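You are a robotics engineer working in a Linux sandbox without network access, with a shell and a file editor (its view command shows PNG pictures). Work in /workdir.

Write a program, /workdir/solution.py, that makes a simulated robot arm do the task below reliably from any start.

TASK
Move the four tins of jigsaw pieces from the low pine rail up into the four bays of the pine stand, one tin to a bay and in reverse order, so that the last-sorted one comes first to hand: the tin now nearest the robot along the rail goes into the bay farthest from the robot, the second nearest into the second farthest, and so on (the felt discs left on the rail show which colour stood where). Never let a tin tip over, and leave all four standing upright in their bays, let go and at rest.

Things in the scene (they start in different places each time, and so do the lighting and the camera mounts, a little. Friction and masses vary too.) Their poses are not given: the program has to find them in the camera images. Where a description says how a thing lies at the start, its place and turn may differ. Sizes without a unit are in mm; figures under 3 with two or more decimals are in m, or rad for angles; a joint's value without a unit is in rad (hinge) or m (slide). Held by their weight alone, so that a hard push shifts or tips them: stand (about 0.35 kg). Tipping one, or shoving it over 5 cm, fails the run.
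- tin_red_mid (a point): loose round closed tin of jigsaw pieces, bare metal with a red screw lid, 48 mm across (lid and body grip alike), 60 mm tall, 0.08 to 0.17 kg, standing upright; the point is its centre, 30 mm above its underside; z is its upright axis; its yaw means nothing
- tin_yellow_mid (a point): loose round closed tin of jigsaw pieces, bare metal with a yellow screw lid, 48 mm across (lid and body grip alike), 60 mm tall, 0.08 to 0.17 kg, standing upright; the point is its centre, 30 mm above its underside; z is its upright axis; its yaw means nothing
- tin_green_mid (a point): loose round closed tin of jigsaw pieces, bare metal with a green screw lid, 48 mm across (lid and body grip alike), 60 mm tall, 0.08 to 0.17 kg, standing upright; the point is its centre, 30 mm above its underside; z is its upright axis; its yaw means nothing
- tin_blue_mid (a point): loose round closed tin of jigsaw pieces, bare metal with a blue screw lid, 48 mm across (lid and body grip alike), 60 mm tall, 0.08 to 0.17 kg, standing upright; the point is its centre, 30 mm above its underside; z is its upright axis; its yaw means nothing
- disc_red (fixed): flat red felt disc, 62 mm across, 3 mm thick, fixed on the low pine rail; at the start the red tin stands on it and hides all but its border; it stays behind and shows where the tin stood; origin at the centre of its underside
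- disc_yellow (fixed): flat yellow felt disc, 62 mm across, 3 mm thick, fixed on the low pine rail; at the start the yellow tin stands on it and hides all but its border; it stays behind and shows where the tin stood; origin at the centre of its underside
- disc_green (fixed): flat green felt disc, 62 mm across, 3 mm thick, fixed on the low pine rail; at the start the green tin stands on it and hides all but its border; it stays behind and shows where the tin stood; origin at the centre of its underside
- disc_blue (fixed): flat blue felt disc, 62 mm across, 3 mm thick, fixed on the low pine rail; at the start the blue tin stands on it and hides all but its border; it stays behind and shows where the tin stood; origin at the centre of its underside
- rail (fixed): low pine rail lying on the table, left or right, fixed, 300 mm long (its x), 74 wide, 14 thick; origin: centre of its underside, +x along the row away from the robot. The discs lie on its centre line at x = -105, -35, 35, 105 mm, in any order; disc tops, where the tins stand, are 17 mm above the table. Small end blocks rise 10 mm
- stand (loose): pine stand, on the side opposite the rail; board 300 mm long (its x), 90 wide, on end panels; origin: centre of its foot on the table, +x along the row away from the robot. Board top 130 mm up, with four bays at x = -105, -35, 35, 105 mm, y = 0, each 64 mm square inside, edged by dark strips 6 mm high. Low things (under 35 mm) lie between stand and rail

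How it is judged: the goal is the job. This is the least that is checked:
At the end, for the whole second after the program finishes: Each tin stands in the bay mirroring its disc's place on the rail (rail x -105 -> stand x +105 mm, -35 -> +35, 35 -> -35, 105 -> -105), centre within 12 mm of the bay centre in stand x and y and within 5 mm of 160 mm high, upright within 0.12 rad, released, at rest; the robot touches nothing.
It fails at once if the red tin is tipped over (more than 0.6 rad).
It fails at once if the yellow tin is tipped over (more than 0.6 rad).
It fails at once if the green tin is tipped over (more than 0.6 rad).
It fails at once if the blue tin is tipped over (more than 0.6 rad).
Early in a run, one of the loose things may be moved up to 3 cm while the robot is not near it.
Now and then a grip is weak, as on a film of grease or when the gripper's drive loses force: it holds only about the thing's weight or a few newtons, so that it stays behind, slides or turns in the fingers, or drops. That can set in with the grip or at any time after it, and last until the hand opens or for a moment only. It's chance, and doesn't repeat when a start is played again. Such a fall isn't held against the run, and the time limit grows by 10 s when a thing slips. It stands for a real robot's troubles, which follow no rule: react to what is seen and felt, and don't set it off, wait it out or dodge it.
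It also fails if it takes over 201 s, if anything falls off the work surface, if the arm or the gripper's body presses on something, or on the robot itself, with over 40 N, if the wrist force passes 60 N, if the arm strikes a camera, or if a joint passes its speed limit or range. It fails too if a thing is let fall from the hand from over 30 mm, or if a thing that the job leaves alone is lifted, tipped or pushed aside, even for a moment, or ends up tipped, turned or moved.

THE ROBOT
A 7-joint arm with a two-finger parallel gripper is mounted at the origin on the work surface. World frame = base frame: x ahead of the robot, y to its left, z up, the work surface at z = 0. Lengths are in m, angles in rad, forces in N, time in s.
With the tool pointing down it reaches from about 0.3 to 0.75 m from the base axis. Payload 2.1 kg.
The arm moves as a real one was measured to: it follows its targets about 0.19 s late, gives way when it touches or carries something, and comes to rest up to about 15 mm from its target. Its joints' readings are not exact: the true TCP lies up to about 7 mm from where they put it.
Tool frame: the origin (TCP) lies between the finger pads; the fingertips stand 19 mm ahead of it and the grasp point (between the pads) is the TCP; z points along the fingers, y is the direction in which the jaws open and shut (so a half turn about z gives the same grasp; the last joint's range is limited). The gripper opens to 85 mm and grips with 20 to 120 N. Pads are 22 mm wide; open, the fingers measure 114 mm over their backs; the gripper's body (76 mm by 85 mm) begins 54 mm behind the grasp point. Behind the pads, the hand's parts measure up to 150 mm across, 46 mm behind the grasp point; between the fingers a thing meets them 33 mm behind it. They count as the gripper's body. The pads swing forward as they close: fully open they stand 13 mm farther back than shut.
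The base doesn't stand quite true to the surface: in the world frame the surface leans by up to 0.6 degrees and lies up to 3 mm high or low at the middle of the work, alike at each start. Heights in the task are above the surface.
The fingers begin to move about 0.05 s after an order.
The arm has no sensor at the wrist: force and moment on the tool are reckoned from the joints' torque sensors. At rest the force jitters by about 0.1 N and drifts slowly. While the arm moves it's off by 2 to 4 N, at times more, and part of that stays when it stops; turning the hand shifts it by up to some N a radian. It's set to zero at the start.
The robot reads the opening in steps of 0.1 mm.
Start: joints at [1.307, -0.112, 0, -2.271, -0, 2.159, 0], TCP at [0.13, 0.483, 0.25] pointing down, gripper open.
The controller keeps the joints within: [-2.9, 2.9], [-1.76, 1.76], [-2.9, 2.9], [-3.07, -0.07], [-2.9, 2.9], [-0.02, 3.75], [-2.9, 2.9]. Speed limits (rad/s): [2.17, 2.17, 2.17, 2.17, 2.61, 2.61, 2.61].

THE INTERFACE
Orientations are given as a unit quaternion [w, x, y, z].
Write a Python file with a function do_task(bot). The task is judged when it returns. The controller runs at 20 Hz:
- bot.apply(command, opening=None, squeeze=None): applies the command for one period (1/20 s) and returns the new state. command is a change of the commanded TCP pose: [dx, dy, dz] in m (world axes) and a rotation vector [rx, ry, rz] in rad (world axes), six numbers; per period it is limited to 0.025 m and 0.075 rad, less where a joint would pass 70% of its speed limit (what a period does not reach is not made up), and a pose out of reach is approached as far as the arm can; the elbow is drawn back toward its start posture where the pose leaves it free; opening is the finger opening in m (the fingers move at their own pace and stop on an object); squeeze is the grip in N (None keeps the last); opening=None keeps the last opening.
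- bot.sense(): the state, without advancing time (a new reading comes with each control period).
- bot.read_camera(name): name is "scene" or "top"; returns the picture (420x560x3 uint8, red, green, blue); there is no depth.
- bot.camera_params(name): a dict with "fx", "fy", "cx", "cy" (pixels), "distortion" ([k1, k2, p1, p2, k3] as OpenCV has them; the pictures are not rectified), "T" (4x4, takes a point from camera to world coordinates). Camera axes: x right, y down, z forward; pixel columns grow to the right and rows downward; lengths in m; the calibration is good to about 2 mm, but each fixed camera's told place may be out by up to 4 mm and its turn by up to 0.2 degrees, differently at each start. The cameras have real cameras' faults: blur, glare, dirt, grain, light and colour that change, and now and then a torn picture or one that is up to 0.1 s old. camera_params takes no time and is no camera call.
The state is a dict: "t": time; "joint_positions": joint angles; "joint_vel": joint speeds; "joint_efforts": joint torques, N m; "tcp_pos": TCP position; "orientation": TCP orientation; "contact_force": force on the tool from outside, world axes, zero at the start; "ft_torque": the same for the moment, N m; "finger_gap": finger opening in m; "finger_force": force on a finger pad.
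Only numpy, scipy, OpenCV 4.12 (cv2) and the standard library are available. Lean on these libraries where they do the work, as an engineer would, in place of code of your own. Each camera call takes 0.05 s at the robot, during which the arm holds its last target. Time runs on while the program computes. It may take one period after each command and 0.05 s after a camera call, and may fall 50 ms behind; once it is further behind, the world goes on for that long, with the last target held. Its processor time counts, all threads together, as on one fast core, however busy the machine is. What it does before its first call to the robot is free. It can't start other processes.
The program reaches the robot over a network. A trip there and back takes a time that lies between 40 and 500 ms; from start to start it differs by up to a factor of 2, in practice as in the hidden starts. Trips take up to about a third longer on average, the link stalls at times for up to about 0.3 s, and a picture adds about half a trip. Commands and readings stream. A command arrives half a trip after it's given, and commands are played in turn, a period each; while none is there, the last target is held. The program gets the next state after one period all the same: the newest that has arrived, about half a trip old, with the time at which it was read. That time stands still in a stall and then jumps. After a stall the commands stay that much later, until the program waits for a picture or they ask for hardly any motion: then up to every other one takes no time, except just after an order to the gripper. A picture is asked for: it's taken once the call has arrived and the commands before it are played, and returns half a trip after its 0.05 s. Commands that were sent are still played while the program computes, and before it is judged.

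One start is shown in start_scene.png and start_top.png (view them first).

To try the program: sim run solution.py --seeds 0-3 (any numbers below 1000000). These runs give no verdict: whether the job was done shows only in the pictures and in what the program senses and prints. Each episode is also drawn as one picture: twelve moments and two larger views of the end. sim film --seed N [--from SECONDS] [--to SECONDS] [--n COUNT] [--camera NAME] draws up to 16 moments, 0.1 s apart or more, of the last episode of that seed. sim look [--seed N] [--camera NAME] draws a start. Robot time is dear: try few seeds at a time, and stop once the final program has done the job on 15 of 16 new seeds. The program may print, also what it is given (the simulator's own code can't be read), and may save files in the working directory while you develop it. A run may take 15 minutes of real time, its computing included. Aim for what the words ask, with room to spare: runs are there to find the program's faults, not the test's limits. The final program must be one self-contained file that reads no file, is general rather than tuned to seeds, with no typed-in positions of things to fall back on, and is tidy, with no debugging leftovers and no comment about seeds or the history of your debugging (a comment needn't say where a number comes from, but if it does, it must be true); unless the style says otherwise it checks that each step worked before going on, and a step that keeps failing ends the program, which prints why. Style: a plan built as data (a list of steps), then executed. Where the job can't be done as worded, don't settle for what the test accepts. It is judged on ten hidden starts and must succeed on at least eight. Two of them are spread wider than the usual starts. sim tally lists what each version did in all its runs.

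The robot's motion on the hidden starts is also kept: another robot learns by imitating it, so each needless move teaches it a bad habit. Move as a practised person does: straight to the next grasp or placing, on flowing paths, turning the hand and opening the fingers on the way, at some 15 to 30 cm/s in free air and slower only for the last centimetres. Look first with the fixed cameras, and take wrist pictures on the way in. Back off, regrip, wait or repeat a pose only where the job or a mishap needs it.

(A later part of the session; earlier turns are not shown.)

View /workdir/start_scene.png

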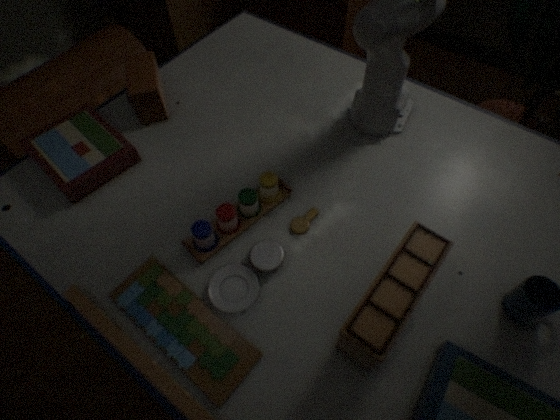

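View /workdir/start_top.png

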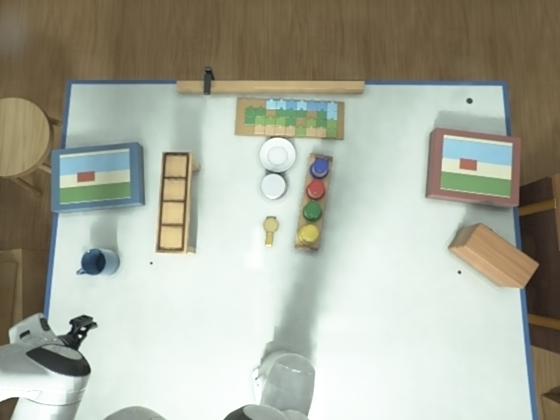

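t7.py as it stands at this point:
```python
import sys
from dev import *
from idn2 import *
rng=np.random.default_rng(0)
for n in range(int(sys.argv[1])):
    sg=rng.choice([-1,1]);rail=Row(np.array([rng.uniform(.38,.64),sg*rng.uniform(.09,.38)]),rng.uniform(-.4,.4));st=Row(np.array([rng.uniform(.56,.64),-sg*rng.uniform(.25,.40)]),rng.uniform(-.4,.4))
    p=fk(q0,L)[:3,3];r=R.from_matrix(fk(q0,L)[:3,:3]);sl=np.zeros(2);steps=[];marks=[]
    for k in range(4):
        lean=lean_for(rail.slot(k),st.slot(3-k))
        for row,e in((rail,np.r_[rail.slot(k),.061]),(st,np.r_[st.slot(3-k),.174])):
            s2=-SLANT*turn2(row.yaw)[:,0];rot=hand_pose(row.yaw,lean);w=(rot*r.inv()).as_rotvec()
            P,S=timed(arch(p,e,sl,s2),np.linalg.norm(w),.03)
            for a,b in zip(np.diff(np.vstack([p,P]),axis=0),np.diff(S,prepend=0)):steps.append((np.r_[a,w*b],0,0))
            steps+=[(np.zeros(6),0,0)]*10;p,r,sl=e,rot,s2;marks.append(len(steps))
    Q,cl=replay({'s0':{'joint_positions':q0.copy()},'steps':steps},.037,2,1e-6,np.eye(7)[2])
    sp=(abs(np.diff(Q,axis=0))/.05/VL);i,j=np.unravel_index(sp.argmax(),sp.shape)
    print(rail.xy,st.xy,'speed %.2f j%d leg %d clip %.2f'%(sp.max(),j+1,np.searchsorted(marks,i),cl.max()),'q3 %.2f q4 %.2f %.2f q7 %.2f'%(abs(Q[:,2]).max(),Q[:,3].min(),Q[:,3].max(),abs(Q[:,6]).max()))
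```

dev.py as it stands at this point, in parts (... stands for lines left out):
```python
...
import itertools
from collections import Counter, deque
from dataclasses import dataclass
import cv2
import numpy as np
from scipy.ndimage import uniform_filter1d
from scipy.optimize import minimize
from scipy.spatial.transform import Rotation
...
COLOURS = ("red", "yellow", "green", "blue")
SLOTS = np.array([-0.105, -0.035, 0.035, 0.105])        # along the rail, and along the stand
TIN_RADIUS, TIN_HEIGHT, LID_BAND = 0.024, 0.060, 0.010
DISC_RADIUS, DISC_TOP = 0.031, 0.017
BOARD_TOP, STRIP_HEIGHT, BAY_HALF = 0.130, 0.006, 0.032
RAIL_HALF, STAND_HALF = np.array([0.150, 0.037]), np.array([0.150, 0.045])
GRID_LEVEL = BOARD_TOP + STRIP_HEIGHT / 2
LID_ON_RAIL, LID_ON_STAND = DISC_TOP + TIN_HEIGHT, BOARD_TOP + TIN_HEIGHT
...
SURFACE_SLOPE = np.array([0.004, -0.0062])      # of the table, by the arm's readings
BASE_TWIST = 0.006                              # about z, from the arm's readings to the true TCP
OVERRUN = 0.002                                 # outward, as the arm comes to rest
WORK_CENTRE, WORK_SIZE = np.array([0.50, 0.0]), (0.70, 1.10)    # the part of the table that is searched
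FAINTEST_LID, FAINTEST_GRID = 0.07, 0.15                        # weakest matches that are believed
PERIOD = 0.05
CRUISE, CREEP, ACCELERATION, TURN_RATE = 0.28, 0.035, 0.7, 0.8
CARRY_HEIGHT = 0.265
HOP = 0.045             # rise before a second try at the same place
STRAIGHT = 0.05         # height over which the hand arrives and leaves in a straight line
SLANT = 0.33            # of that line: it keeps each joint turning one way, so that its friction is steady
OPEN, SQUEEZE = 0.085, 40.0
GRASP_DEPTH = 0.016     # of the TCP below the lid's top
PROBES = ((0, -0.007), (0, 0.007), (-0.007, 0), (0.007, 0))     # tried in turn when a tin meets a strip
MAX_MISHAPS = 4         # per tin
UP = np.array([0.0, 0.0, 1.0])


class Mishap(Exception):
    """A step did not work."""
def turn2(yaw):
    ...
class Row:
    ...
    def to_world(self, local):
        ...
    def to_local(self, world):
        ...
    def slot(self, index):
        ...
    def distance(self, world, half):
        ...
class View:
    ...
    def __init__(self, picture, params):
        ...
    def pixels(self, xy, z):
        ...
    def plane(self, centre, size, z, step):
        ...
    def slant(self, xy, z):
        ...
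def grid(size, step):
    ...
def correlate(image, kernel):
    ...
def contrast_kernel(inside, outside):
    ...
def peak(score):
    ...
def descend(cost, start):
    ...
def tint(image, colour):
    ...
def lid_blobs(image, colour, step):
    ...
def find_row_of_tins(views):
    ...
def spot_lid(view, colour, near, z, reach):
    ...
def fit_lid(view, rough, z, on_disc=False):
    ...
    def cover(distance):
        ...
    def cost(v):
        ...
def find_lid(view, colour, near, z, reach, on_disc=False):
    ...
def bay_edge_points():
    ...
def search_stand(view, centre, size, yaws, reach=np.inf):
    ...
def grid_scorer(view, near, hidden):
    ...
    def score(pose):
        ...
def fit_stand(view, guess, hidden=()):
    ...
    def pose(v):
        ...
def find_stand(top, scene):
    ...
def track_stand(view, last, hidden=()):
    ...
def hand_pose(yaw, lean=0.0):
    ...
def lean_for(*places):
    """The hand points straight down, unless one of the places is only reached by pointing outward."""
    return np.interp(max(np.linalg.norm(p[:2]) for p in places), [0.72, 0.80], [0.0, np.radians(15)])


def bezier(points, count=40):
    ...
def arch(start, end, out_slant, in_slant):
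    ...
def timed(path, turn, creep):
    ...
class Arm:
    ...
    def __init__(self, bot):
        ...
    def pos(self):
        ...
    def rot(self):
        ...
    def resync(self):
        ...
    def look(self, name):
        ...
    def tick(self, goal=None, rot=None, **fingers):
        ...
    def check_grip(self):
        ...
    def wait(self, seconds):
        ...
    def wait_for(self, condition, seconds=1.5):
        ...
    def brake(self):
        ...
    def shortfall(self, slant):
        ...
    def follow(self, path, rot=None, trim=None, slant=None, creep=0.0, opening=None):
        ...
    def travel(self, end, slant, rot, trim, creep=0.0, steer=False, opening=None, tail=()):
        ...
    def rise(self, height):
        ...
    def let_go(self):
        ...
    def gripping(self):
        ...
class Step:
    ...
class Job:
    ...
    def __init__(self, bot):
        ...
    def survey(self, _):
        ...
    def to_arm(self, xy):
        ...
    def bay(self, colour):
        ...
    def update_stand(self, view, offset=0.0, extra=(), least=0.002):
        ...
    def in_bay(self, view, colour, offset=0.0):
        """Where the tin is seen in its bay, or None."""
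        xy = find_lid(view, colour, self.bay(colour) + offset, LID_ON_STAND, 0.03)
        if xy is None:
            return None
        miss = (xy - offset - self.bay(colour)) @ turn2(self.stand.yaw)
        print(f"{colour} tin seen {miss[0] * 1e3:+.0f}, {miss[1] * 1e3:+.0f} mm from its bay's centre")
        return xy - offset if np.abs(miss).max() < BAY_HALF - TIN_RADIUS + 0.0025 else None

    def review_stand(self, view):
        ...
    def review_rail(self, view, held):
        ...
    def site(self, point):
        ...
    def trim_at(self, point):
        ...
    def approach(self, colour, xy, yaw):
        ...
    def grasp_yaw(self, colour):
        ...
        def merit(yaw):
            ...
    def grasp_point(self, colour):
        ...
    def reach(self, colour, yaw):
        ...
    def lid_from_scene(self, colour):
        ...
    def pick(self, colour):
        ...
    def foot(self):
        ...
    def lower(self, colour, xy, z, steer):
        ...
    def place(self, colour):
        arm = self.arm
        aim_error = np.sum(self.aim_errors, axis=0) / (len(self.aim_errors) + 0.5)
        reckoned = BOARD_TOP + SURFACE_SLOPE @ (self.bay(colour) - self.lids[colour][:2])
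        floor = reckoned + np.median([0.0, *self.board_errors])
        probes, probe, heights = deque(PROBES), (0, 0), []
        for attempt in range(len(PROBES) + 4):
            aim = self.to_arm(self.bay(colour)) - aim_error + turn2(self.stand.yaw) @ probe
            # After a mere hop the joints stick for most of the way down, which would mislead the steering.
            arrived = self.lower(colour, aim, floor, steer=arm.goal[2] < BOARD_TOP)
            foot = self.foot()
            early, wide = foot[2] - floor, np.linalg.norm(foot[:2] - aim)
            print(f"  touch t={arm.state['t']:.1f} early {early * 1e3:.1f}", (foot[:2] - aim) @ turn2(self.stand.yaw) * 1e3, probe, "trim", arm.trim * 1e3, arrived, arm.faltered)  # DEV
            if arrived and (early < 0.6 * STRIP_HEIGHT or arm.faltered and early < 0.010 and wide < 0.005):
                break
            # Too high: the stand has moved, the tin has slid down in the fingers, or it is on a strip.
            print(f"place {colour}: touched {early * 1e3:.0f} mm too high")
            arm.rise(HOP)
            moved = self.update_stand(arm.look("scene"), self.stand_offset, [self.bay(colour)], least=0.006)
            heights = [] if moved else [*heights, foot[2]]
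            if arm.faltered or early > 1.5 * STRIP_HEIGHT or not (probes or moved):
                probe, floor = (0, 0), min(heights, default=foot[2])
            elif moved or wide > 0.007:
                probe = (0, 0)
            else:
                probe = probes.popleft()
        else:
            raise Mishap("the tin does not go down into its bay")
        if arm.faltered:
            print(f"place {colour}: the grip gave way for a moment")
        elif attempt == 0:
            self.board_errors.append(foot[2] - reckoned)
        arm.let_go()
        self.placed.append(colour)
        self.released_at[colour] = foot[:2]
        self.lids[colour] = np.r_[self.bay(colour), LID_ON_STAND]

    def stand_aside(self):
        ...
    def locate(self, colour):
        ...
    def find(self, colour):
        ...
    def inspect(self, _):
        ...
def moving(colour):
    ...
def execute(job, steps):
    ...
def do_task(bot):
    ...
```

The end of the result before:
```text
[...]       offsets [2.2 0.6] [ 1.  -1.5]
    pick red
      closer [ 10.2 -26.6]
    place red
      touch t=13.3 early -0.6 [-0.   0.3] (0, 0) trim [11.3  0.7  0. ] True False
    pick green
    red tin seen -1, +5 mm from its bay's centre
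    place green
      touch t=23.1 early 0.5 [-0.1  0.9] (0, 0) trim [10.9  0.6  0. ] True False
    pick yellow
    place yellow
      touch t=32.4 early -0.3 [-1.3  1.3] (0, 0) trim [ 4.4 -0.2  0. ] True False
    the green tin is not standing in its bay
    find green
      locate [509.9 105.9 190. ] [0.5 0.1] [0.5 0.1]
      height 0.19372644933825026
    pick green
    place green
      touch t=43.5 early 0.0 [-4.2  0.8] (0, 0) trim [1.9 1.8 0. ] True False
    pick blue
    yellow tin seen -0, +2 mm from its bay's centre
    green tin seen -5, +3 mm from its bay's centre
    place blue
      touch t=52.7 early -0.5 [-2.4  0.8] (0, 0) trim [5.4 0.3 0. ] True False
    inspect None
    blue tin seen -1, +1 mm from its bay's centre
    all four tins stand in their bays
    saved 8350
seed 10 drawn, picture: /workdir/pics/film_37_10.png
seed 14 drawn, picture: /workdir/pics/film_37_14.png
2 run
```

```bash
cd /workdir; python3 - <<'E'
s=open('dev.py').read()
def sub(a,b):
    global s
    assert a in s,a
    s=s.replace(a,b)
sub("((0, -0.007), (0, 0.007), (-0.007, 0), (0.007, 0))  ","((0, -0.01), (0, 0.01), (-0.01, 0), (0.01, 0))  ")
sub("[0.72, 0.80], [0.0, np.radians(15)]","[0.76, 0.83], [0.0, np.radians(10)]")
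sub("TIN_RADIUS + 0.0025 else","TIN_RADIUS + 0.001 else")
sub("probes, probe, heights = deque(PROBES), (0, 0), []","probes, probe, heights = itertools.cycle(PROBES), (0, 0), []")
sub("range(len(PROBES) + 4)","range(len(PROBES) + 3)")
sub("early > 1.5 * STRIP_HEIGHT or not (probes or moved):","early > 1.5 * STRIP_HEIGHT:")
sub("probes.popleft()","next(probes)")
sub("elif moved or wide > 0.007:","elif moved or (attempt == 0 and wide > 0.007):")
open('dev.py','w').write(s)
E
OMP_NUM_THREADS=1 python3 t7.py 20 | awk '{print}' | grep -E "clip" | sort -k1 | cut -c1-120;  cat dev.py inj.py rec.py > x5.py; sim run x5.py --seeds 10 | grep -E "touch|seen|all|giving"; grep -v '# DEV' dev.py > solution.py; sed -n '/^class Job/,$p' solution.py
```

```text
[ 0.387 -0.126] [0.612 0.342] speed 0.70 j4 leg 1 clip 1.00 q3 0.73 q4 -3.06 -1.02 q7 0.77
[ 0.387 -0.299] [0.621 0.327] speed 0.67 j4 leg 1 clip 1.00 q3 0.75 q4 -2.91 -0.99 q7 0.46
[ 0.439 -0.271] [0.627 0.368] speed 0.70 j4 leg 1 clip 1.04 q3 0.69 q4 -2.85 -0.92 q7 0.94
[ 0.447 -0.16 ] [0.578 0.269] speed 0.50 j4 leg 1 clip 1.00 q3 0.71 q4 -2.77 -1.38 q7 0.83
[ 0.599 -0.109] [0.594 0.395] speed 0.66 j4 leg 1 clip 1.00 q3 0.49 q4 -2.59 -0.96 q7 0.68
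[ 0.635 -0.289] [0.615 0.308] speed 0.49 j4 leg 1 clip 1.00 q3 0.58 q4 -2.42 -1.09 q7 0.99
[0.384 0.34 ] [ 0.637 -0.272] speed 0.63 j4 leg 1 clip 1.00 q3 0.52 q4 -2.75 -1.09 q7 0.99
[0.394 0.207] [ 0.567 -0.337] speed 0.60 j4 leg 1 clip 1.00 q3 0.56 q4 -2.84 -1.15 q7 0.98
[0.395 0.187] [ 0.596 -0.369] speed 0.67 j4 leg 1 clip 1.00 q3 0.62 q4 -2.91 -1.00 q7 1.18
[0.432 0.363] [ 0.568 -0.344] speed 0.51 j4 leg 1 clip 1.00 q3 0.57 q4 -2.52 -1.32 q7 1.11
[0.45  0.102] [ 0.625 -0.387] speed 0.70 j4 leg 1 clip 1.09 q3 0.58 q4 -2.90 -0.86 q7 1.19
[0.494 0.367] [ 0.594 -0.343] speed 0.54 j4 leg 1 clip 1.00 q3 0.46 q4 -2.40 -1.18 q7 1.15
[0.5  0.31] [ 0.602 -0.368] speed 0.64 j4 leg 1 clip 1.00 q3 0.49 q4 -2.54 -0.99 q7 0.82
[0.52  0.218] [ 0.563 -0.36 ] speed 0.57 j4 leg 1 clip 1.00 q3 0.40 q4 -2.61 -1.18 q7 0.83
[0.529 0.183] [ 0.587 -0.309] speed 0.53 j4 leg 1 clip 1.00 q3 0.38 q4 -2.61 -1.28 q7 0.98
[0.568 0.242] [ 0.599 -0.383] speed 0.60 j4 leg 1 clip 1.00 q3 0.40 q4 -2.41 -1.04 q7 1.13
[0.57  0.141] [ 0.603 -0.295] speed 0.60 j4 leg 1 clip 1.00 q3 0.38 q4 -2.56 -1.11 q7 0.50
[0.57  0.248] [ 0.625 -0.25 ] speed 0.55 j4 leg 1 clip 1.00 q3 0.32 q4 -2.45 -1.15 q7 0.83
[0.571 0.296] [ 0.569 -0.359] speed 0.49 j4 leg 1 clip 1.00 q3 0.39 q4 -2.41 -1.27 q7 1.12
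[0.611 0.328] [ 0.579 -0.37 ] speed 0.49 j4 leg 1 clip 1.00 q3 0.36 q4 -2.28 -1.10 q7 1.18
      touch t=12.4 early 6.6 [ 1.1 -1.2] (0, 0) trim [ 9.  -6.4  0. ] True False
    place blue: touched 7 mm too high
      touch t=15.9 early 6.5 [-0.4 -0.1] (0, -0.01) trim [ 9.  -6.4  0. ] True False
    place blue: touched 6 mm too high
      touch t=19.3 early 0.8 [ 2.2 -3.6] (0, 0.01) trim [ 9.  -6.4  0. ] True False
    blue tin seen +0, -6 mm from its bay's centre
      touch t=29.1 early 0.7 [-0.1 -0.5] (0, 0) trim [10.  -4.4  0. ] True False
    yellow tin seen +1, -1 mm from its bay's centre
      touch t=38.9 early -1.7 [-1.3 -2.3] (0, 0) trim [ 7.5 -5.2  0. ] True True
    red tin seen -2, -2 mm from its bay's centre
      touch t=48.7 early 0.3 [-1.  -2.3] (0, 0) trim [ 6.9 -5.9  0. ] True False
    green tin seen +1, -2 mm from its bay's centre
    all four tins stand in their bays
class Job:
    """What is known of the scene, and the actions that the plan's steps name.

    Places are kept as the top camera sees them."""

    def __init__(self, bot):
        self.arm = Arm(bot)
        self.first_view = None
        self.rail = self.stand = None
        self.rail_offset = self.stand_offset = np.zeros(2)      # scene camera's place less top camera's
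        self.order = []             # colours along the rail, nearest first
        self.bays = {}              # colour -> index of its bay
        self.lids = {}              # colour -> centre of the lid's top
        self.placed = []
        self.strays = []            # tins seen not to stand in the bay they were put in
        self.released_at = {}       # colour -> where the arm's readings put the tin, until it has been seen
        self.aim_errors = []        # where tins were seen, less where the readings put them
        self.board_errors = []      # height at which tins touched the board, less the height reckoned
        self.trims = {}             # site -> the arm's trim there
        self.just_seen = False      # the next tin needs no closer look
        self.lean = 0.0             # of the hand, kept from grasp to release
        self.foot_in_hand = None    # centre of the held tin's underside, in the tool frame

    def survey(self, _):
        """Find the rail, the tins and the stand."""
        arm = self.arm
        self.first_view = top = arm.look("top")
        asked = arm.state["t"]
        scene = arm.look("scene")
        trip = (arm.state["t"] - asked - PERIOD) / 1.5
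        arm.lag = int(np.clip(round((trip + 0.22) / PERIOD), 6, 15))

        self.rail, self.order, response = find_row_of_tins([top, scene])
        self.stand, quality = find_stand(top, scene)
        if response < FAINTEST_LID or quality < FAINTEST_GRID or abs(self.rail.xy[1] - self.stand.xy[1]) < 0.15:
            raise Mishap("the row of tins and the stand were not both seen")
        self.bays = {colour: len(SLOTS) - 1 - slot for slot, colour in enumerate(self.order)}
        sights = {colour: [find_lid(view, colour, self.rail.slot(slot), LID_ON_RAIL, 0.04, on_disc=True)
                           for view in (top, scene)] for slot, colour in enumerate(self.order)}

        offsets = [b - a for a, b in sights.values() if a is not None and b is not None]
        self.rail_offset = self.stand_offset = np.median(offsets, axis=0) if offsets else np.zeros(2)
        seen, quality = track_stand(scene, self.stand)
        if quality > FAINTEST_GRID and np.linalg.norm(seen.xy - self.stand.xy - self.rail_offset) < 0.008:
            self.stand_offset = seen.xy - self.stand.xy
        for colour, (a, b) in sights.items():
            if a is None and b is None:
                raise Mishap(f"the {colour} tin was not seen")
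            self.lids[colour] = np.r_[b - self.rail_offset if a is None else a, LID_ON_RAIL]

    def to_arm(self, xy):
        """A place in the arm's readings; the truth is taken to lie halfway between the two cameras."""
        return turn2(-BASE_TWIST) @ (xy + (self.rail_offset + self.stand_offset) / 4)

    def bay(self, colour):
        return self.stand.slot(self.bays[colour])

    def update_stand(self, view, offset=0.0, extra=(), least=0.002):
        """Follow the stand if it has moved by more than `least`; returns whether it has."""
        hidden = [xy + offset for xy in [*map(self.bay, self.placed), *extra]]
        last = Row(self.stand.xy + offset, self.stand.yaw)
        seen, quality = track_stand(view, last, hidden)
        move = max(np.linalg.norm(seen.slot(end) - last.slot(end)) for end in (0, -1))
        gain = quality - grid_scorer(view, last, hidden)(last)
        if quality < FAINTEST_GRID or move < least or gain < (0.04 if move < 0.006 else 0.08):
            return False
        self.stand = Row(seen.xy - offset, seen.yaw)
        return True

    def in_bay(self, view, colour, offset=0.0):
        """Where the tin is seen in its bay, or None."""
        xy = find_lid(view, colour, self.bay(colour) + offset, LID_ON_STAND, 0.03)
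        if xy is None:
            return None
        miss = (xy - offset - self.bay(colour)) @ turn2(self.stand.yaw)
        print(f"{colour} tin seen {miss[0] * 1e3:+.0f}, {miss[1] * 1e3:+.0f} mm from its bay's centre")
        return xy - offset if np.abs(miss).max() < BAY_HALF - TIN_RADIUS + 0.001 else None

    def review_stand(self, view):
        """Check the tins that were put down since the last look, and learn from where they stand."""
        moved = self.update_stand(view)
        for colour, reckoned in self.released_at.items():
            xy = self.in_bay(view, colour)
            if xy is None and self.in_bay(self.arm.look("scene"), colour, self.stand_offset) is None:
                self.strays.append(colour)
            elif xy is not None and not moved:
                self.aim_errors.append(self.to_arm(xy) - reckoned)
        self.released_at.clear()

    def review_rail(self, view, held):
        """Look where the next tin stands now; a change is believed only once the hand has looked closer."""
        self.just_seen = False
        for colour in [c for c in self.order if c != held and c not in self.placed][:1]:
            lid = self.lids[colour]
            xy = find_lid(view, colour, lid[:2], lid[2], 0.04, on_disc=True)
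            if xy is not None:
                self.just_seen = np.linalg.norm(xy - lid[:2]) < 0.004
                lid[:2] = (xy + lid[:2]) / 2 if self.just_seen else xy

    def site(self, point):
        if point[2] > BOARD_TOP:
            return "stand"
        return "rail" if self.rail.distance(point[:2], RAIL_HALF) < 0.02 else "table"

    def trim_at(self, point):
        """The trim last found there; at first, an allowance for the arm falling short when it reaches out."""
        return self.trims.get(self.site(point), np.r_[0.015 * point[:2], 0.0])

    def approach(self, colour, xy, yaw):
        """Slant on which to come down: from the robot's side, and steeper if a tin stands there."""
        ahead = turn2(yaw)[:, 0]
        crowded = any(np.linalg.norm(lid[:2] - xy + 0.07 * ahead) < 0.05
                      for other, lid in self.lids.items() if other != colour)
        return -ahead * (SLANT / 3 if crowded else SLANT)

    def grasp_yaw(self, colour):
        """The row's direction if that leaves the fingers room, else the nearest one that does."""
        lid = self.lids[colour]
        on_stand = self.site(lid) == "stand"
        others = np.array([other[:2] for c, other in self.lids.items() if c != colour])

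        def merit(yaw):
            hand = Row(lid[:2], yaw)
            fingers = hand.to_world([[0, 0.05], [0, -0.05]])
            room = np.linalg.norm(fingers[:, None] - others, axis=2).min() - TIN_RADIUS - 0.013
            if not on_stand:
                room = min(room, self.stand.distance(hand.to_world([[0, 0.075], [0, -0.075]]), STAND_HALF).min())
            return min(room, 0.015) - 0.002 * abs(yaw - usual)

        usual = (self.stand if on_stand else self.rail).yaw
        return max(usual + np.radians(np.arange(-90, 91, 15)), key=merit)

    def grasp_point(self, colour):
        lid = self.lids[colour]
        return np.r_[self.to_arm(lid[:2]), lid[2] - GRASP_DEPTH]

    def reach(self, colour, yaw):
        """Bring the open fingers down on both sides of a tin, looking on the way unless it was just seen."""
        arm, lid = self.arm, self.lids[colour]
        rot, slant = hand_pose(yaw, self.lean), self.approach(colour, lid[:2], yaw)
        back, short = np.r_[slant, 1], np.r_[-OVERRUN * turn2(yaw)[:, 0], 0]
        just_seen, self.just_seen = self.just_seen, False
        end = self.grasp_point(colour) + short
        if just_seen:
            arrived = arm.travel(end, slant, rot, self.trim_at(lid), creep=0.02, steer=True, opening=OPEN)
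        else:
            arm.travel(end + 0.07 * back, slant, rot, self.trim_at(lid), opening=OPEN)
            xy = self.lid_from_scene(colour)
            if xy is not None and np.linalg.norm(xy - lid[:2]) > 0.006:
                lid[:2] = xy
                end = self.grasp_point(colour) + short
            path = np.vstack([bezier([arm.goal, end + 0.06 * back, end + 0.04 * back]), end])
            arrived = arm.follow(path, slant=slant, creep=0.02)
        arm.wait(0.2)
        if not (arrived and arm.wait_for(lambda state: state["tcp_pos"][2] - end[2] < 0.012, 0.8)):
            raise Mishap("a finger met something on the way down")

    def lid_from_scene(self, colour):
        """Where the scene camera sees a tin's lid, near its last place and at the same height, or None."""
        lid = self.lids[colour]
        view = self.arm.look("scene")
        xy = find_lid(view, colour, lid[:2] + self.rail_offset, lid[2], 0.04, self.site(lid) == "rail")
        return None if xy is None else xy - self.rail_offset

    def pick(self, colour):
        arm, lid = self.arm, self.lids[colour]
        site, yaw = self.site(lid), self.grasp_yaw(colour)
        self.lean = lean_for(lid, self.bay(colour))
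        self.reach(colour, yaw)
        arm.tick(opening=0.0, squeeze=SQUEEZE)
        if site == "rail":
            self.review_stand(arm.look("top"))
        if not arm.gripping():
            print(f"pick {colour}: the grip is weak, closing again")
            arm.let_go()
            arm.wait_for(lambda state: state["finger_gap"] > 2 * TIN_RADIUS + 0.01)
            arm.tick(opening=0.0)
        firm, gap = arm.gripping(), arm.state["finger_gap"]
        miss = self.grasp_point(colour) - arm.pos
        if not firm or abs(gap - 2 * TIN_RADIUS) > 0.004:
            raise Mishap(f"no firm grip (gap {gap * 1e3:.0f} mm, {arm.state['finger_force']:.0f} N)")
        if abs(miss[:2] @ turn2(yaw)[:, 0]) > 0.008:
            raise Mishap("the tin is held by the pads' edge")
        # The jaws have centred the tin between them; along the pads it is where it was seen.
        self.foot_in_hand = arm.rot.inv().apply(miss - (TIN_HEIGHT - GRASP_DEPTH) * UP) * [1, 0, 1]
        self.trims[site] = arm.shortfall(arm.slant)
        arm.holding = True

    def foot(self):
        """Centre of the held tin's underside, by the arm's readings."""
        return self.arm.pos + self.arm.rot.apply(self.foot_in_hand)

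    def lower(self, colour, xy, z, steer):
        """Bring the held tin's underside to a point and press lightly. Returns False if it was stopped short."""
        arm, yaw = self.arm, self.stand.yaw
        rot, slant = hand_pose(yaw, self.lean), self.approach(colour, xy, yaw)
        end = np.r_[xy - OVERRUN * turn2(yaw)[:, 0], z + 0.002] - rot.apply(self.foot_in_hand)
        press = np.r_[0.006 * slant, -0.005]        # a little inward, as the arm gives way outward
        arrived = arm.travel(end, slant, rot, self.trim_at(end), creep=0.033, steer=steer, tail=[end + press])
        self.trims["stand"] = arm.trim
        arm.wait(0.2)
        self.review_rail(arm.look("top"), colour)
        while self.foot()[2] < z - 0.003 and z > BOARD_TOP - 0.010:     # nothing under it yet
            z -= 0.004
            arm.follow([arm.goal, arm.goal - 0.004 * UP])
            arm.wait(arm.lag * PERIOD + 0.2)
        return arrived

    def place(self, colour):
        arm = self.arm
        aim_error = np.sum(self.aim_errors, axis=0) / (len(self.aim_errors) + 0.5)
        reckoned = BOARD_TOP + SURFACE_SLOPE @ (self.bay(colour) - self.lids[colour][:2])
        floor = reckoned + np.median([0.0, *self.board_errors])
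        probes, probe, heights = itertools.cycle(PROBES), (0, 0), []
        for attempt in range(len(PROBES) + 3):
            aim = self.to_arm(self.bay(colour)) - aim_error + turn2(self.stand.yaw) @ probe
            # After a mere hop the joints stick for most of the way down, which would mislead the steering.
            arrived = self.lower(colour, aim, floor, steer=arm.goal[2] < BOARD_TOP)
            foot = self.foot()
            early, wide = foot[2] - floor, np.linalg.norm(foot[:2] - aim)
            if arrived and (early < 0.6 * STRIP_HEIGHT or arm.faltered and early < 0.010 and wide < 0.005):
                break
            # Too high: the stand has moved, the tin has slid down in the fingers, or it is on a strip.
            print(f"place {colour}: touched {early * 1e3:.0f} mm too high")
            arm.rise(HOP)
            moved = self.update_stand(arm.look("scene"), self.stand_offset, [self.bay(colour)], least=0.006)
            heights = [] if moved else [*heights, foot[2]]
            if arm.faltered or early > 1.5 * STRIP_HEIGHT:
                probe, floor = (0, 0), min(heights, default=foot[2])
            elif moved or (attempt == 0 and wide > 0.007):
                probe = (0, 0)
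            else:
                probe = next(probes)
        else:
            raise Mishap("the tin does not go down into its bay")
        if arm.faltered:
            print(f"place {colour}: the grip gave way for a moment")
        elif attempt == 0:
            self.board_errors.append(foot[2] - reckoned)
        arm.let_go()
        self.placed.append(colour)
        self.released_at[colour] = foot[:2]
        self.lids[colour] = np.r_[self.bay(colour), LID_ON_STAND]

    def stand_aside(self):
        """Take the arm out of both cameras' view of the work."""
        side = np.sign(self.arm.goal[1]) or 1.0
        self.arm.travel(np.array([0.25, 0.43 * side, CARRY_HEIGHT]), np.zeros(2), hand_pose(0.6 * side), np.zeros(3))

    def locate(self, colour):
        """Centre of the lid of an upright tin that both cameras see, wherever it stands, or None."""
        top, scene = self.arm.look("top"), self.arm.look("scene")
        self.update_stand(top)
        step, last = 0.004, self.lids[colour]
        (now, xy), (before, _) = (v.plane(WORK_CENTRE, WORK_SIZE, LID_ON_RAIL, step) for v in (top, self.first_view))
        new = lid_blobs(now, colour, step) - cv2.dilate(lid_blobs(before, colour, step).clip(0), np.ones((3, 3)))
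        at_last = spot_lid(top, colour, last[:2], last[2], 0.035)[0]
        for spot, level in ((xy[peak(new)], LID_ON_RAIL), (at_last, last[2])):
            # Along the top camera's line of sight, the lid is where the scene camera sees it too.
            line = [np.r_[spot + top.slant(spot, level) * (z - level), z] for z in np.arange(0.0, 0.21, 0.01)]
            rough = max(line, key=lambda p: spot_lid(scene, colour, p[:2] + self.rail_offset, p[2], 0.005)[1])
            a = find_lid(top, colour, rough[:2], rough[2], 0.012, self.site(rough) == "rail")
            b = find_lid(scene, colour, rough[:2] + self.rail_offset, rough[2], 0.012, self.site(rough) == "rail")
            if a is None or b is None:
                continue
            apart = top.slant(a, rough[2]) - scene.slant(b, rough[2])
            z = rough[2] + (b - self.rail_offset - a) @ apart / (apart @ apart)
            if z > TIN_HEIGHT - 0.012:
                likely = min((TIN_HEIGHT, LID_ON_RAIL, LID_ON_STAND), key=lambda known: abs(known - z))
                z = likely if abs(likely - z) < 0.010 else z
                return np.r_[a + top.slant(a, rough[2]) * (z - rough[2]), z]
        return None

    def find(self, colour):
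        """After a mishap: free the hand and find the tin again."""
        arm = self.arm
        if colour in self.placed:
            self.placed.remove(colour)
        arm.let_go()
        arm.rise(np.clip(CARRY_HEIGHT - arm.goal[2], 0.0, 0.1))
        lid, xy = self.lids[colour], self.lid_from_scene(colour)
        if xy is not None and np.linalg.norm(xy - lid[:2]) < 0.010:      # it has stayed behind
            lid = np.r_[xy, lid[2]]
        else:
            self.stand_aside()
            lid = self.locate(colour)
        if lid is None:
            raise Mishap("the tin is not seen standing anywhere")
        self.lids[colour], self.just_seen = lid, True

    def inspect(self, _):
        """Draw the hand back and see that every tin stands in its bay."""
        arm = self.arm
        arm.rise(max(0.0, CARRY_HEIGHT - arm.goal[2]))
        view = arm.look("scene")
        if any(self.in_bay(view, colour, self.stand_offset) is None for colour in self.released_at):
            self.stand_aside()
            self.review_stand(arm.look("top"))


def moving(colour):
    return [Step("pick", colour), Step("place", colour)]


def execute(job, steps):
    """Carry out the steps in turn, adding new ones to mend what goes wrong. Returns whether all were done."""
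    plan, mishaps = deque(steps), Counter()
    while plan:
        step = plan.popleft()
        try:
            getattr(job, step.action)(step.colour)
        except Mishap as mishap:
            print(f"{step.action} {step.colour or ''}: {mishap}")
            mishaps[step.colour] += 1
            if step.colour is None or job.arm.holding:
                mend = [step]
            else:
                while plan and plan[0].colour == step.colour:
                    plan.popleft()
                mend = [Step("find", step.colour), *moving(step.colour)]
            plan.extendleft(reversed(mend))
        if job.strays and not job.arm.holding:
            colour = job.strays.pop()
            print(f"the {colour} tin is not standing in its bay")
            mishaps[colour] += 1
            again = [Step("inspect")] if step.action == "inspect" else []
            plan.extendleft(reversed([Step("find", colour), *moving(colour), *again]))
        if max(mishaps.values(), default=0) > MAX_MISHAPS:
            print(f"giving up: '{step.action}' keeps failing")
            return False
    return True


def do_task(bot):
    job = Job(bot)
    if execute(job, [Step("survey")]):
        plan = [step for colour in job.order for step in moving(colour)] + [Step("inspect")]
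        if execute(job, plan):
            print("all four tins stand in their bays")
```

```bash
cd /workdir; python3 - <<'E'
s=open('dev.py').read()
a="probe, floor = (0, 0), min(heights, default=foot[2])"
assert a in s
s=s.replace(a,"probe, floor = (0, 0), min(*heights, foot[2], reckoned + MAX_SLIDE)")
s=s.replace("PROBES = (","MAX_SLIDE = 0.03        # how far a tin can slide down in the fingers and still be held\nPROBES = (")
open('dev.py','w').write(s)
E
grep -v '# DEV' dev.py > solution.py; awk 'length>120' solution.py; sim run solution.py --seeds 100-107
```

```text
seed 100: ran (41.85 s, 0.44 s of it while the program computed)
  peaks (forces smoothed over 0.04 s; joint_speed as a share of its limit): {'wrist_N': 4.94, 'joint_speed': 0.34}
  printed:
    green tin seen -0, -2 mm from its bay's centre
    red tin seen +1, -2 mm from its bay's centre
    yellow tin seen -2, -1 mm from its bay's centre
    place blue: the grip gave way for a moment
    blue tin seen -2, -0 mm from its bay's centre
    all four tins stand in their bays
seed 101: ran (43.31 s, 0.45 s of it while the program computed)
  peaks (forces smoothed over 0.04 s; joint_speed as a share of its limit): {'wrist_N': 6.78, 'joint_speed': 0.4}
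  printed:
    blue tin seen +2, +1 mm from its bay's centre
    yellow tin seen +0, +2 mm from its bay's centre
    place green: the grip gave way for a moment
    green tin seen -1, +2 mm from its bay's centre
    red tin seen -1, -1 mm from its bay's centre
    all four tins stand in their bays
seed 102: ran (42.52 s, 0.45 s of it while the program computed)
  peaks (forces smoothed over 0.04 s; joint_speed as a share of its limit): {'wrist_N': 6.31, 'joint_speed': 0.36}
  printed:
    red tin seen +1, +2 mm from its bay's centre
    yellow tin seen +2, -1 mm from its bay's centre
    blue tin seen -1, -1 mm from its bay's centre
    green tin seen +0, -0 mm from its bay's centre
    all four tins stand in their bays
seed 103: ran (44.88 s, 0.45 s of it while the program computed)
  peaks (forces smoothed over 0.04 s; joint_speed as a share of its limit): {'wrist_N': 7.8, 'joint_speed': 0.35}
  printed:
    red tin seen -1, +3 mm from its bay's centre
    blue tin seen -1, +2 mm from its bay's centre
    yellow tin seen -0, +1 mm from its bay's centre
    green tin seen +2, +1 mm from its bay's centre
    all four tins stand in their bays
seed 104: ran (43.57 s, 0.44 s of it while the program computed)
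  peaks (forces smoothed over 0.04 s; joint_speed as a share of its limit): {'wrist_N': 6.27, 'joint_speed': 0.34}
  printed:
    yellow tin seen +3, +2 mm from its bay's centre
    red tin seen -3, -1 mm from its bay's centre
    green tin seen -2, -0 mm from its bay's centre
    blue tin seen -2, -0 mm from its bay's centre
    all four tins stand in their bays
seed 105: ran (45.4 s, 0.53 s of it while the program computed)
  peaks (forces smoothed over 0.04 s; joint_speed as a share of its limit): {'wrist_N': 5.82, 'joint_speed': 0.41}
  printed:
    blue tin seen +1, +3 mm from its bay's centre
    red tin seen +0, -0 mm from its bay's centre
    place green: the grip gave way for a moment
    green tin seen +0, -1 mm from its bay's centre
    yellow tin seen +0, -1 mm from its bay's centre
    all four tins stand in their bays
seed 106: ran (46.07 s, 0.42 s of it while the program computed)
  peaks (forces smoothed over 0.04 s; joint_speed as a share of its limit): {'wrist_N': 6.48, 'joint_speed': 0.41}
  printed:
    yellow tin seen +0, -3 mm from its bay's centre
    red tin seen +3, +1 mm from its bay's centre
    blue tin seen +2, +0 mm from its bay's centre
    green tin seen +2, +1 mm from its bay's centre
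    all four tins stand in their bays
seed 107: ran (43.39 s, 0.43 s of it while the program computed)
  peaks (forces smoothed over 0.04 s; joint_speed as a share of its limit): {'wrist_N': 5.35, 'joint_speed': 0.37}
  printed:
    green tin seen +1, -1 mm from its bay's centre
    blue tin seen +1, -1 mm from its bay's centre
    yellow tin seen +0, -2 mm from its bay's centre
    red tin seen +2, -2 mm from its bay's centre
    all four tins stand in their bays
seed 100 drawn, picture: /workdir/pics/film_46_100.png
seed 101 drawn, picture: /workdir/pics/film_46_101.png
seed 102 drawn, picture: /workdir/pics/film_46_102.png
seed 103 drawn, picture: /workdir/pics/film_46_103.png
seed 104 drawn, picture: /workdir/pics/film_46_104.png
seed 105 drawn, picture: /workdir/pics/film_46_105.png
seed 106 drawn, picture: /workdir/pics/film_46_106.png
seed 107 drawn, picture: /workdir/pics/film_46_107.png
8 run
```

```bash
cd /workdir; sim run solution.py --seeds 108-115 | grep -v drawn; python3 - <<'E'
import cv2,numpy as np,glob
o=[]
for s in range(100,116):
    im=cv2.imread(glob.glob(f'pics/film_*_{s}.png')[0]);c=im[-450:,600:][60:420,60:520].astype('f');c=(c*230/np.percentile(c,97)).clip(0,255).astype('uint8');cv2.putText(c,str(s),(5,20),0,.6,(0,255,255));o.append(c)
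cv2.imwrite('o.png',np.vstack([np.hstack(o[i:i+4]) for i in range(0,16,4)]))
E
```

View /workdir/o.png

```text
seed 108: ran (43.76 s, 0.56 s of it while the program computed)
  peaks (forces smoothed over 0.04 s; joint_speed as a share of its limit): {'wrist_N': 5.57, 'joint_speed': 0.35}
  printed:
    red tin seen +3, -1 mm from its bay's centre
    blue tin seen -0, -2 mm from its bay's centre
    green tin seen -3, -1 mm from its bay's centre
    yellow tin seen -1, -0 mm from its bay's centre
    all four tins stand in their bays
seed 109: ran (46.71 s, 0.54 s of it while the program computed)
  peaks (forces smoothed over 0.04 s; joint_speed as a share of its limit): {'wrist_N': 7.8, 'joint_speed': 0.37}
  printed:
    green tin seen -1, -0 mm from its bay's centre
    yellow tin seen -1, +2 mm from its bay's centre
    red tin seen -2, +1 mm from its bay's centre
    blue tin seen -1, +1 mm from its bay's centre
    all four tins stand in their bays
seed 110: ran (43.54 s, 0.46 s of it while the program computed)
  peaks (forces smoothed over 0.04 s; joint_speed as a share of its limit): {'wrist_N': 7.47, 'joint_speed': 0.36}
  printed:
    red tin seen +2, +2 mm from its bay's centre
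    yellow tin seen -1, +0 mm from its bay's centre
    green tin seen -1, +0 mm from its bay's centre
    place blue: the grip gave way for a moment
    blue tin seen +2, +2 mm from its bay's centre
    all four tins stand in their bays
seed 111: ran (42.12 s, 0.47 s of it while the program computed)
  peaks (forces smoothed over 0.04 s; joint_speed as a share of its limit): {'wrist_N': 5.3, 'joint_speed': 0.34}
  printed:
    green tin seen +1, -0 mm from its bay's centre
    place yellow: the grip gave way for a moment
    yellow tin seen -1, -2 mm from its bay's centre
    blue tin seen +0, -3 mm from its bay's centre
    red tin seen -3, -1 mm from its bay's centre
    all four tins stand in their bays
seed 112: ran (43.08 s, 0.44 s of it while the program computed)
  peaks (forces smoothed over 0.04 s; joint_speed as a share of its limit): {'wrist_N': 6.32, 'joint_speed': 0.34}
  printed:
    green tin seen +3, +4 mm from its bay's centre
    blue tin seen -1, +1 mm from its bay's centre
    red tin seen -0, -2 mm from its bay's centre
    yellow tin seen -1, +0 mm from its bay's centre
    all four tins stand in their bays
seed 113: ran (41.65 s, 0.46 s of it while the program computed)
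  peaks (forces smoothed over 0.04 s; joint_speed as a share of its limit): {'wrist_N': 5.68, 'joint_speed': 0.4}
  printed:
    yellow tin seen +1, +3 mm from its bay's centre
    green tin seen +1, -0 mm from its bay's centre
    blue tin seen -3, -0 mm from its bay's centre
    red tin seen -1, -1 mm from its bay's centre
    all four tins stand in their bays
seed 114: ran (42.43 s, 0.49 s of it while the program computed)
  peaks (forces smoothed over 0.04 s; joint_speed as a share of its limit): {'wrist_N': 6.49, 'joint_speed': 0.37}
  printed:
    green tin seen -0, -0 mm from its bay's centre
    yellow tin seen +1, +1 mm from its bay's centre
    blue tin seen +2, +1 mm from its bay's centre
    red tin seen -2, -1 mm from its bay's centre
    all four tins stand in their bays
seed 115: ran (45.15 s, 0.47 s of it while the program computed)
  peaks (forces smoothed over 0.04 s; joint_speed as a share of its limit): {'wrist_N': 6.76, 'joint_speed': 0.48}
  printed:
    blue tin seen -0, -3 mm from its bay's centre
    yellow tin seen -0, -1 mm from its bay's centre
    place red: the grip gave way for a moment
    red tin seen -2, +0 mm from its bay's centre
    place green: the grip gave way for a moment
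    green tin seen +0, +0 mm from its bay's centre
    all four tins stand in their bays
8 run
```

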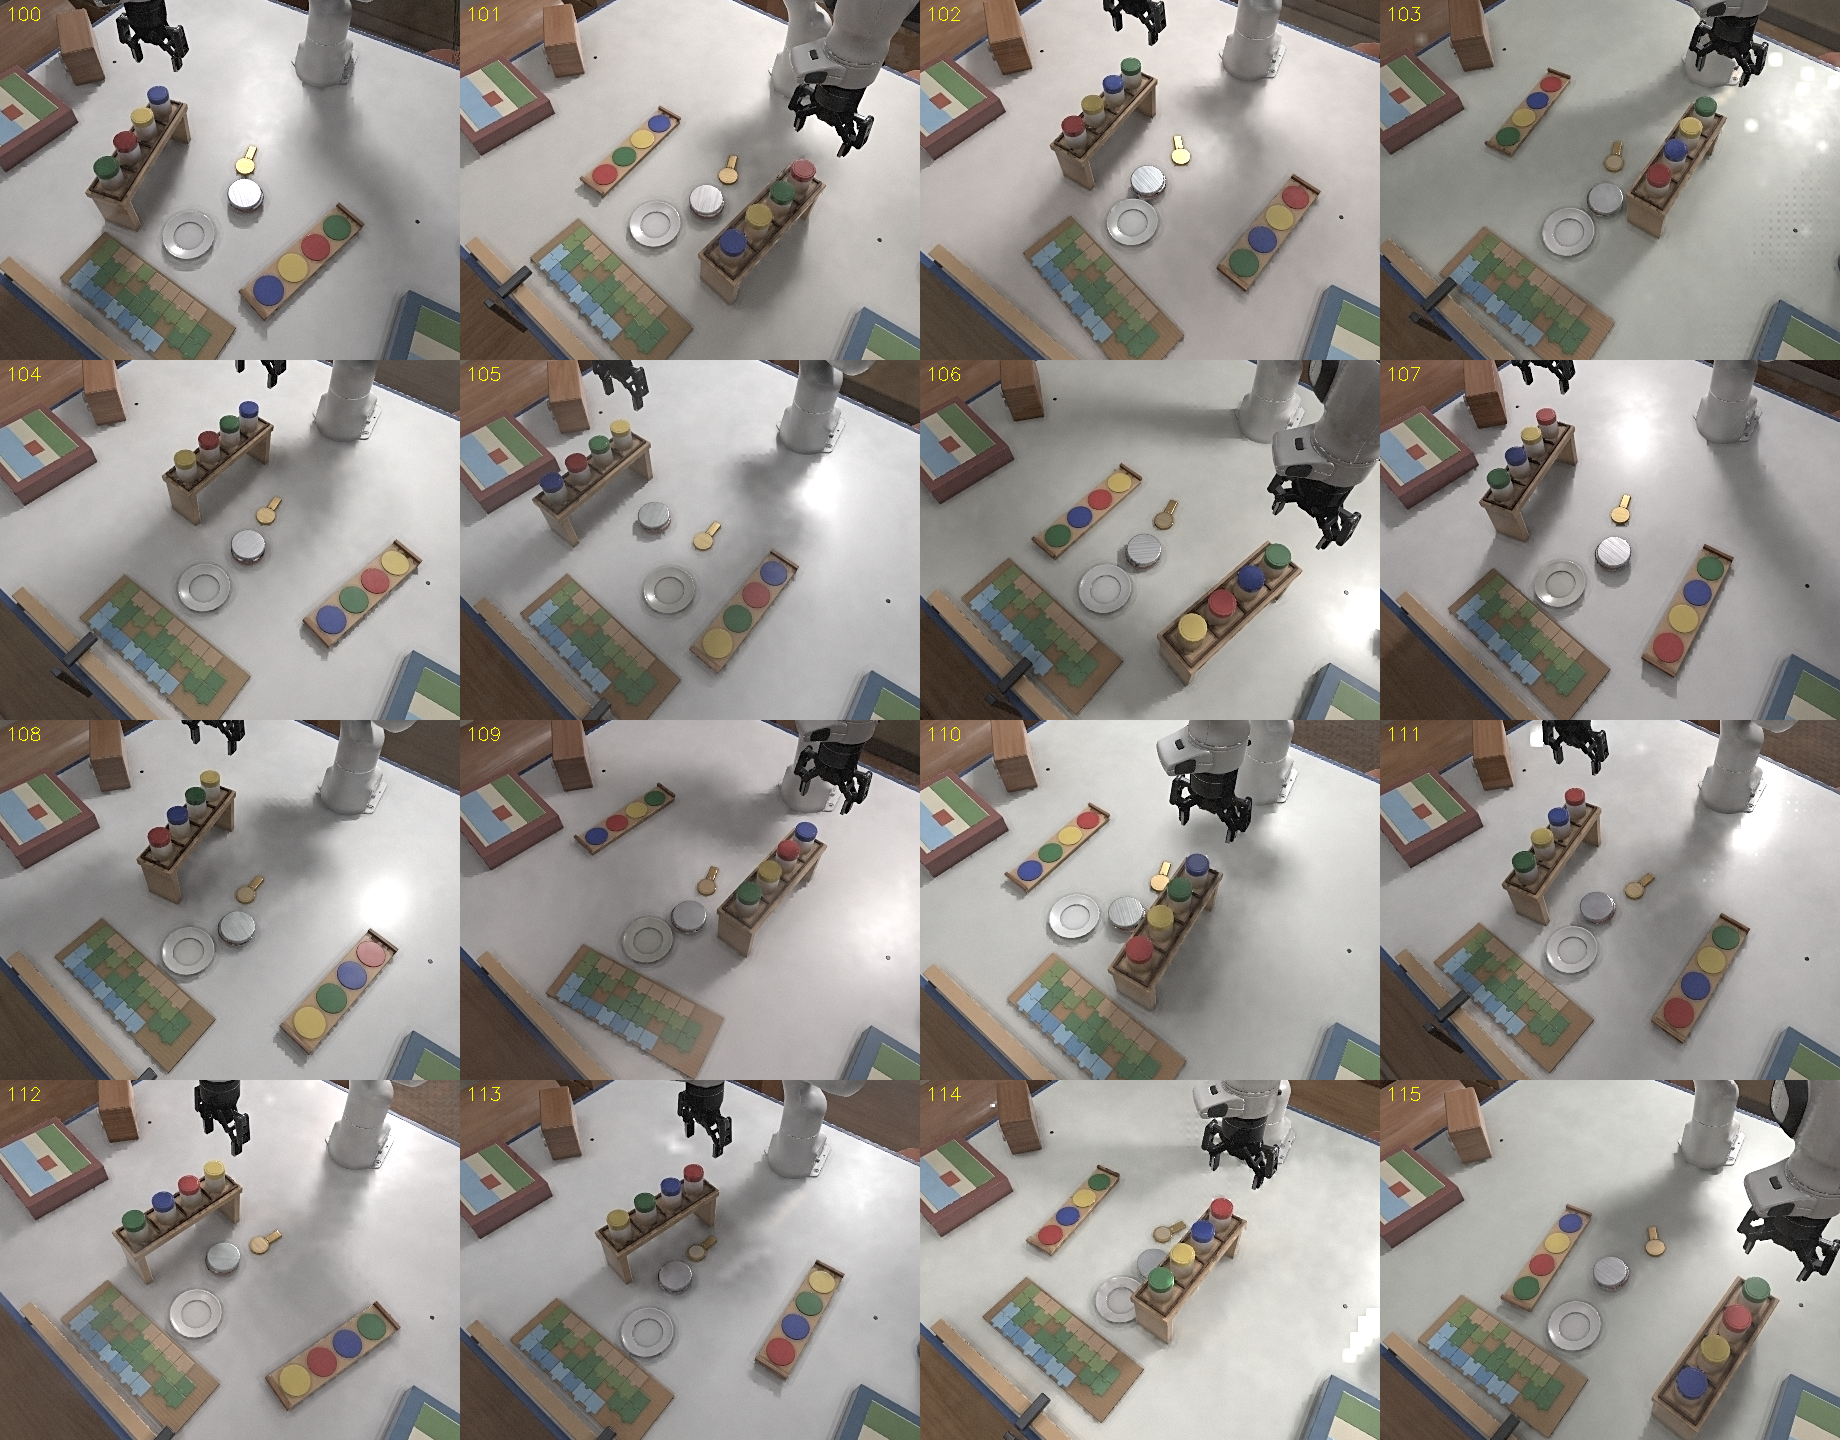

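```bash
cd /workdir; sim tally solution.py | tail -8; grep -nE "DEV|seed|open\(|pickle" solution.py; sed -n 1,50p solution.py; python3 - <<'E'
import re
s=open('solution.py').read()
print([n for n in set(re.findall(r'def (\w+)',s)+re.findall(r'\b[A-Z][A-Z_]{2,}\b',s)) if len(re.findall(r'\b'+n+r'\b',s))<2], len(s.splitlines()))
E
```

```text
version 5, x2.py: 3 runs, on seeds 2-4; peak wrist force 8 N, highest fall 0 mm, largest shift of a thing to be left alone 0 mm
version 6, x3.py: 2 runs, on seeds 3,5; peak wrist force 8 N, highest fall 0 mm, largest shift of a thing to be left alone 0 mm
version 7, x4.py: 6 runs, on seeds 6-11; peak wrist force 8 N, highest fall 0 mm, largest shift of a thing to be left alone 0 mm
version 8, x4.py: 6 runs, on seeds 0,12-16; peak wrist force 8 N, highest fall 0 mm, largest shift of a thing to be left alone 0 mm
version 9, x5.py: 2 runs, on seeds 10,14; peak wrist force 8 N, highest fall 0 mm, largest shift of a thing to be left alone 0 mm
version 10, x5.py: 2 runs, on seeds 10,14; peak wrist force 8 N, highest fall 0 mm, largest shift of a thing to be left alone 0 mm
version 11, x5.py: 1 runs, on seeds 10; peak wrist force 7 N, highest fall 0 mm, largest shift of a thing to be left alone 0 mm
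version 12, solution.py as it stands: 16 runs, on seeds 100-115; peak wrist force 8 N, highest fall 0 mm, largest shift of a thing to be left alone 0 mm
"""Move four tins from the rail into the bays of the stand, in reverse order.

The fixed cameras find the tins and the stand. While the hand rests at one side, the top camera
checks the other. The height at which a tin touches down tells a bay's floor from its edging.
"""
import itertools
from collections import Counter, deque
from dataclasses import dataclass

import cv2
import numpy as np
from scipy.ndimage import uniform_filter1d
from scipy.optimize import minimize
from scipy.spatial.transform import Rotation

cv2.setNumThreads(1)

# Lengths are in m, angles in rad, forces in N.
COLOURS = ("red", "yellow", "green", "blue")
SLOTS = np.array([-0.105, -0.035, 0.035, 0.105])        # along the rail, and along the stand
TIN_RADIUS, TIN_HEIGHT, LID_BAND = 0.024, 0.060, 0.010
DISC_RADIUS, DISC_TOP = 0.031, 0.017
BOARD_TOP, STRIP_HEIGHT, BAY_HALF = 0.130, 0.006, 0.032
RAIL_HALF, STAND_HALF = np.array([0.150, 0.037]), np.array([0.150, 0.045])
GRID_LEVEL = BOARD_TOP + STRIP_HEIGHT / 2
LID_ON_RAIL, LID_ON_STAND = DISC_TOP + TIN_HEIGHT, BOARD_TOP + TIN_HEIGHT

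# Calibration of this robot, measured by setting tins down.
SURFACE_SLOPE = np.array([0.004, -0.0062])      # of the table, by the arm's readings
BASE_TWIST = 0.006                              # about z, from the arm's readings to the true TCP
OVERRUN = 0.002                                 # outward, as the arm comes to rest

WORK_CENTRE, WORK_SIZE = np.array([0.50, 0.0]), (0.70, 1.10)    # the part of the table that is searched
FAINTEST_LID, FAINTEST_GRID = 0.07, 0.15                        # weakest matches that are believed

PERIOD = 0.05
CRUISE, CREEP, ACCELERATION, TURN_RATE = 0.28, 0.035, 0.7, 0.8
CARRY_HEIGHT = 0.265
HOP = 0.045             # rise before a second try at the same place
STRAIGHT = 0.05         # height over which the hand arrives and leaves in a straight line
SLANT = 0.33            # of that line: it keeps each joint turning one way, so that its friction is steady
OPEN, SQUEEZE = 0.085, 40.0
GRASP_DEPTH = 0.016     # of the TCP below the lid's top
MAX_SLIDE = 0.03        # how far a tin can slide down in the fingers and still be held
PROBES = ((0, -0.01), (0, 0.01), (-0.01, 0), (0.01, 0))     # tried in turn when a tin meets a strip
MAX_MISHAPS = 4         # per tin
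UP = np.array([0.0, 0.0, 1.0])


class Mishap(Exception):
['INTER_CUBIC', 'ZYX', 'INTER_LINEAR', 'MORPH_ELLIPSE', 'do_task', 'MORPH_BLACKHAT'] 834
```

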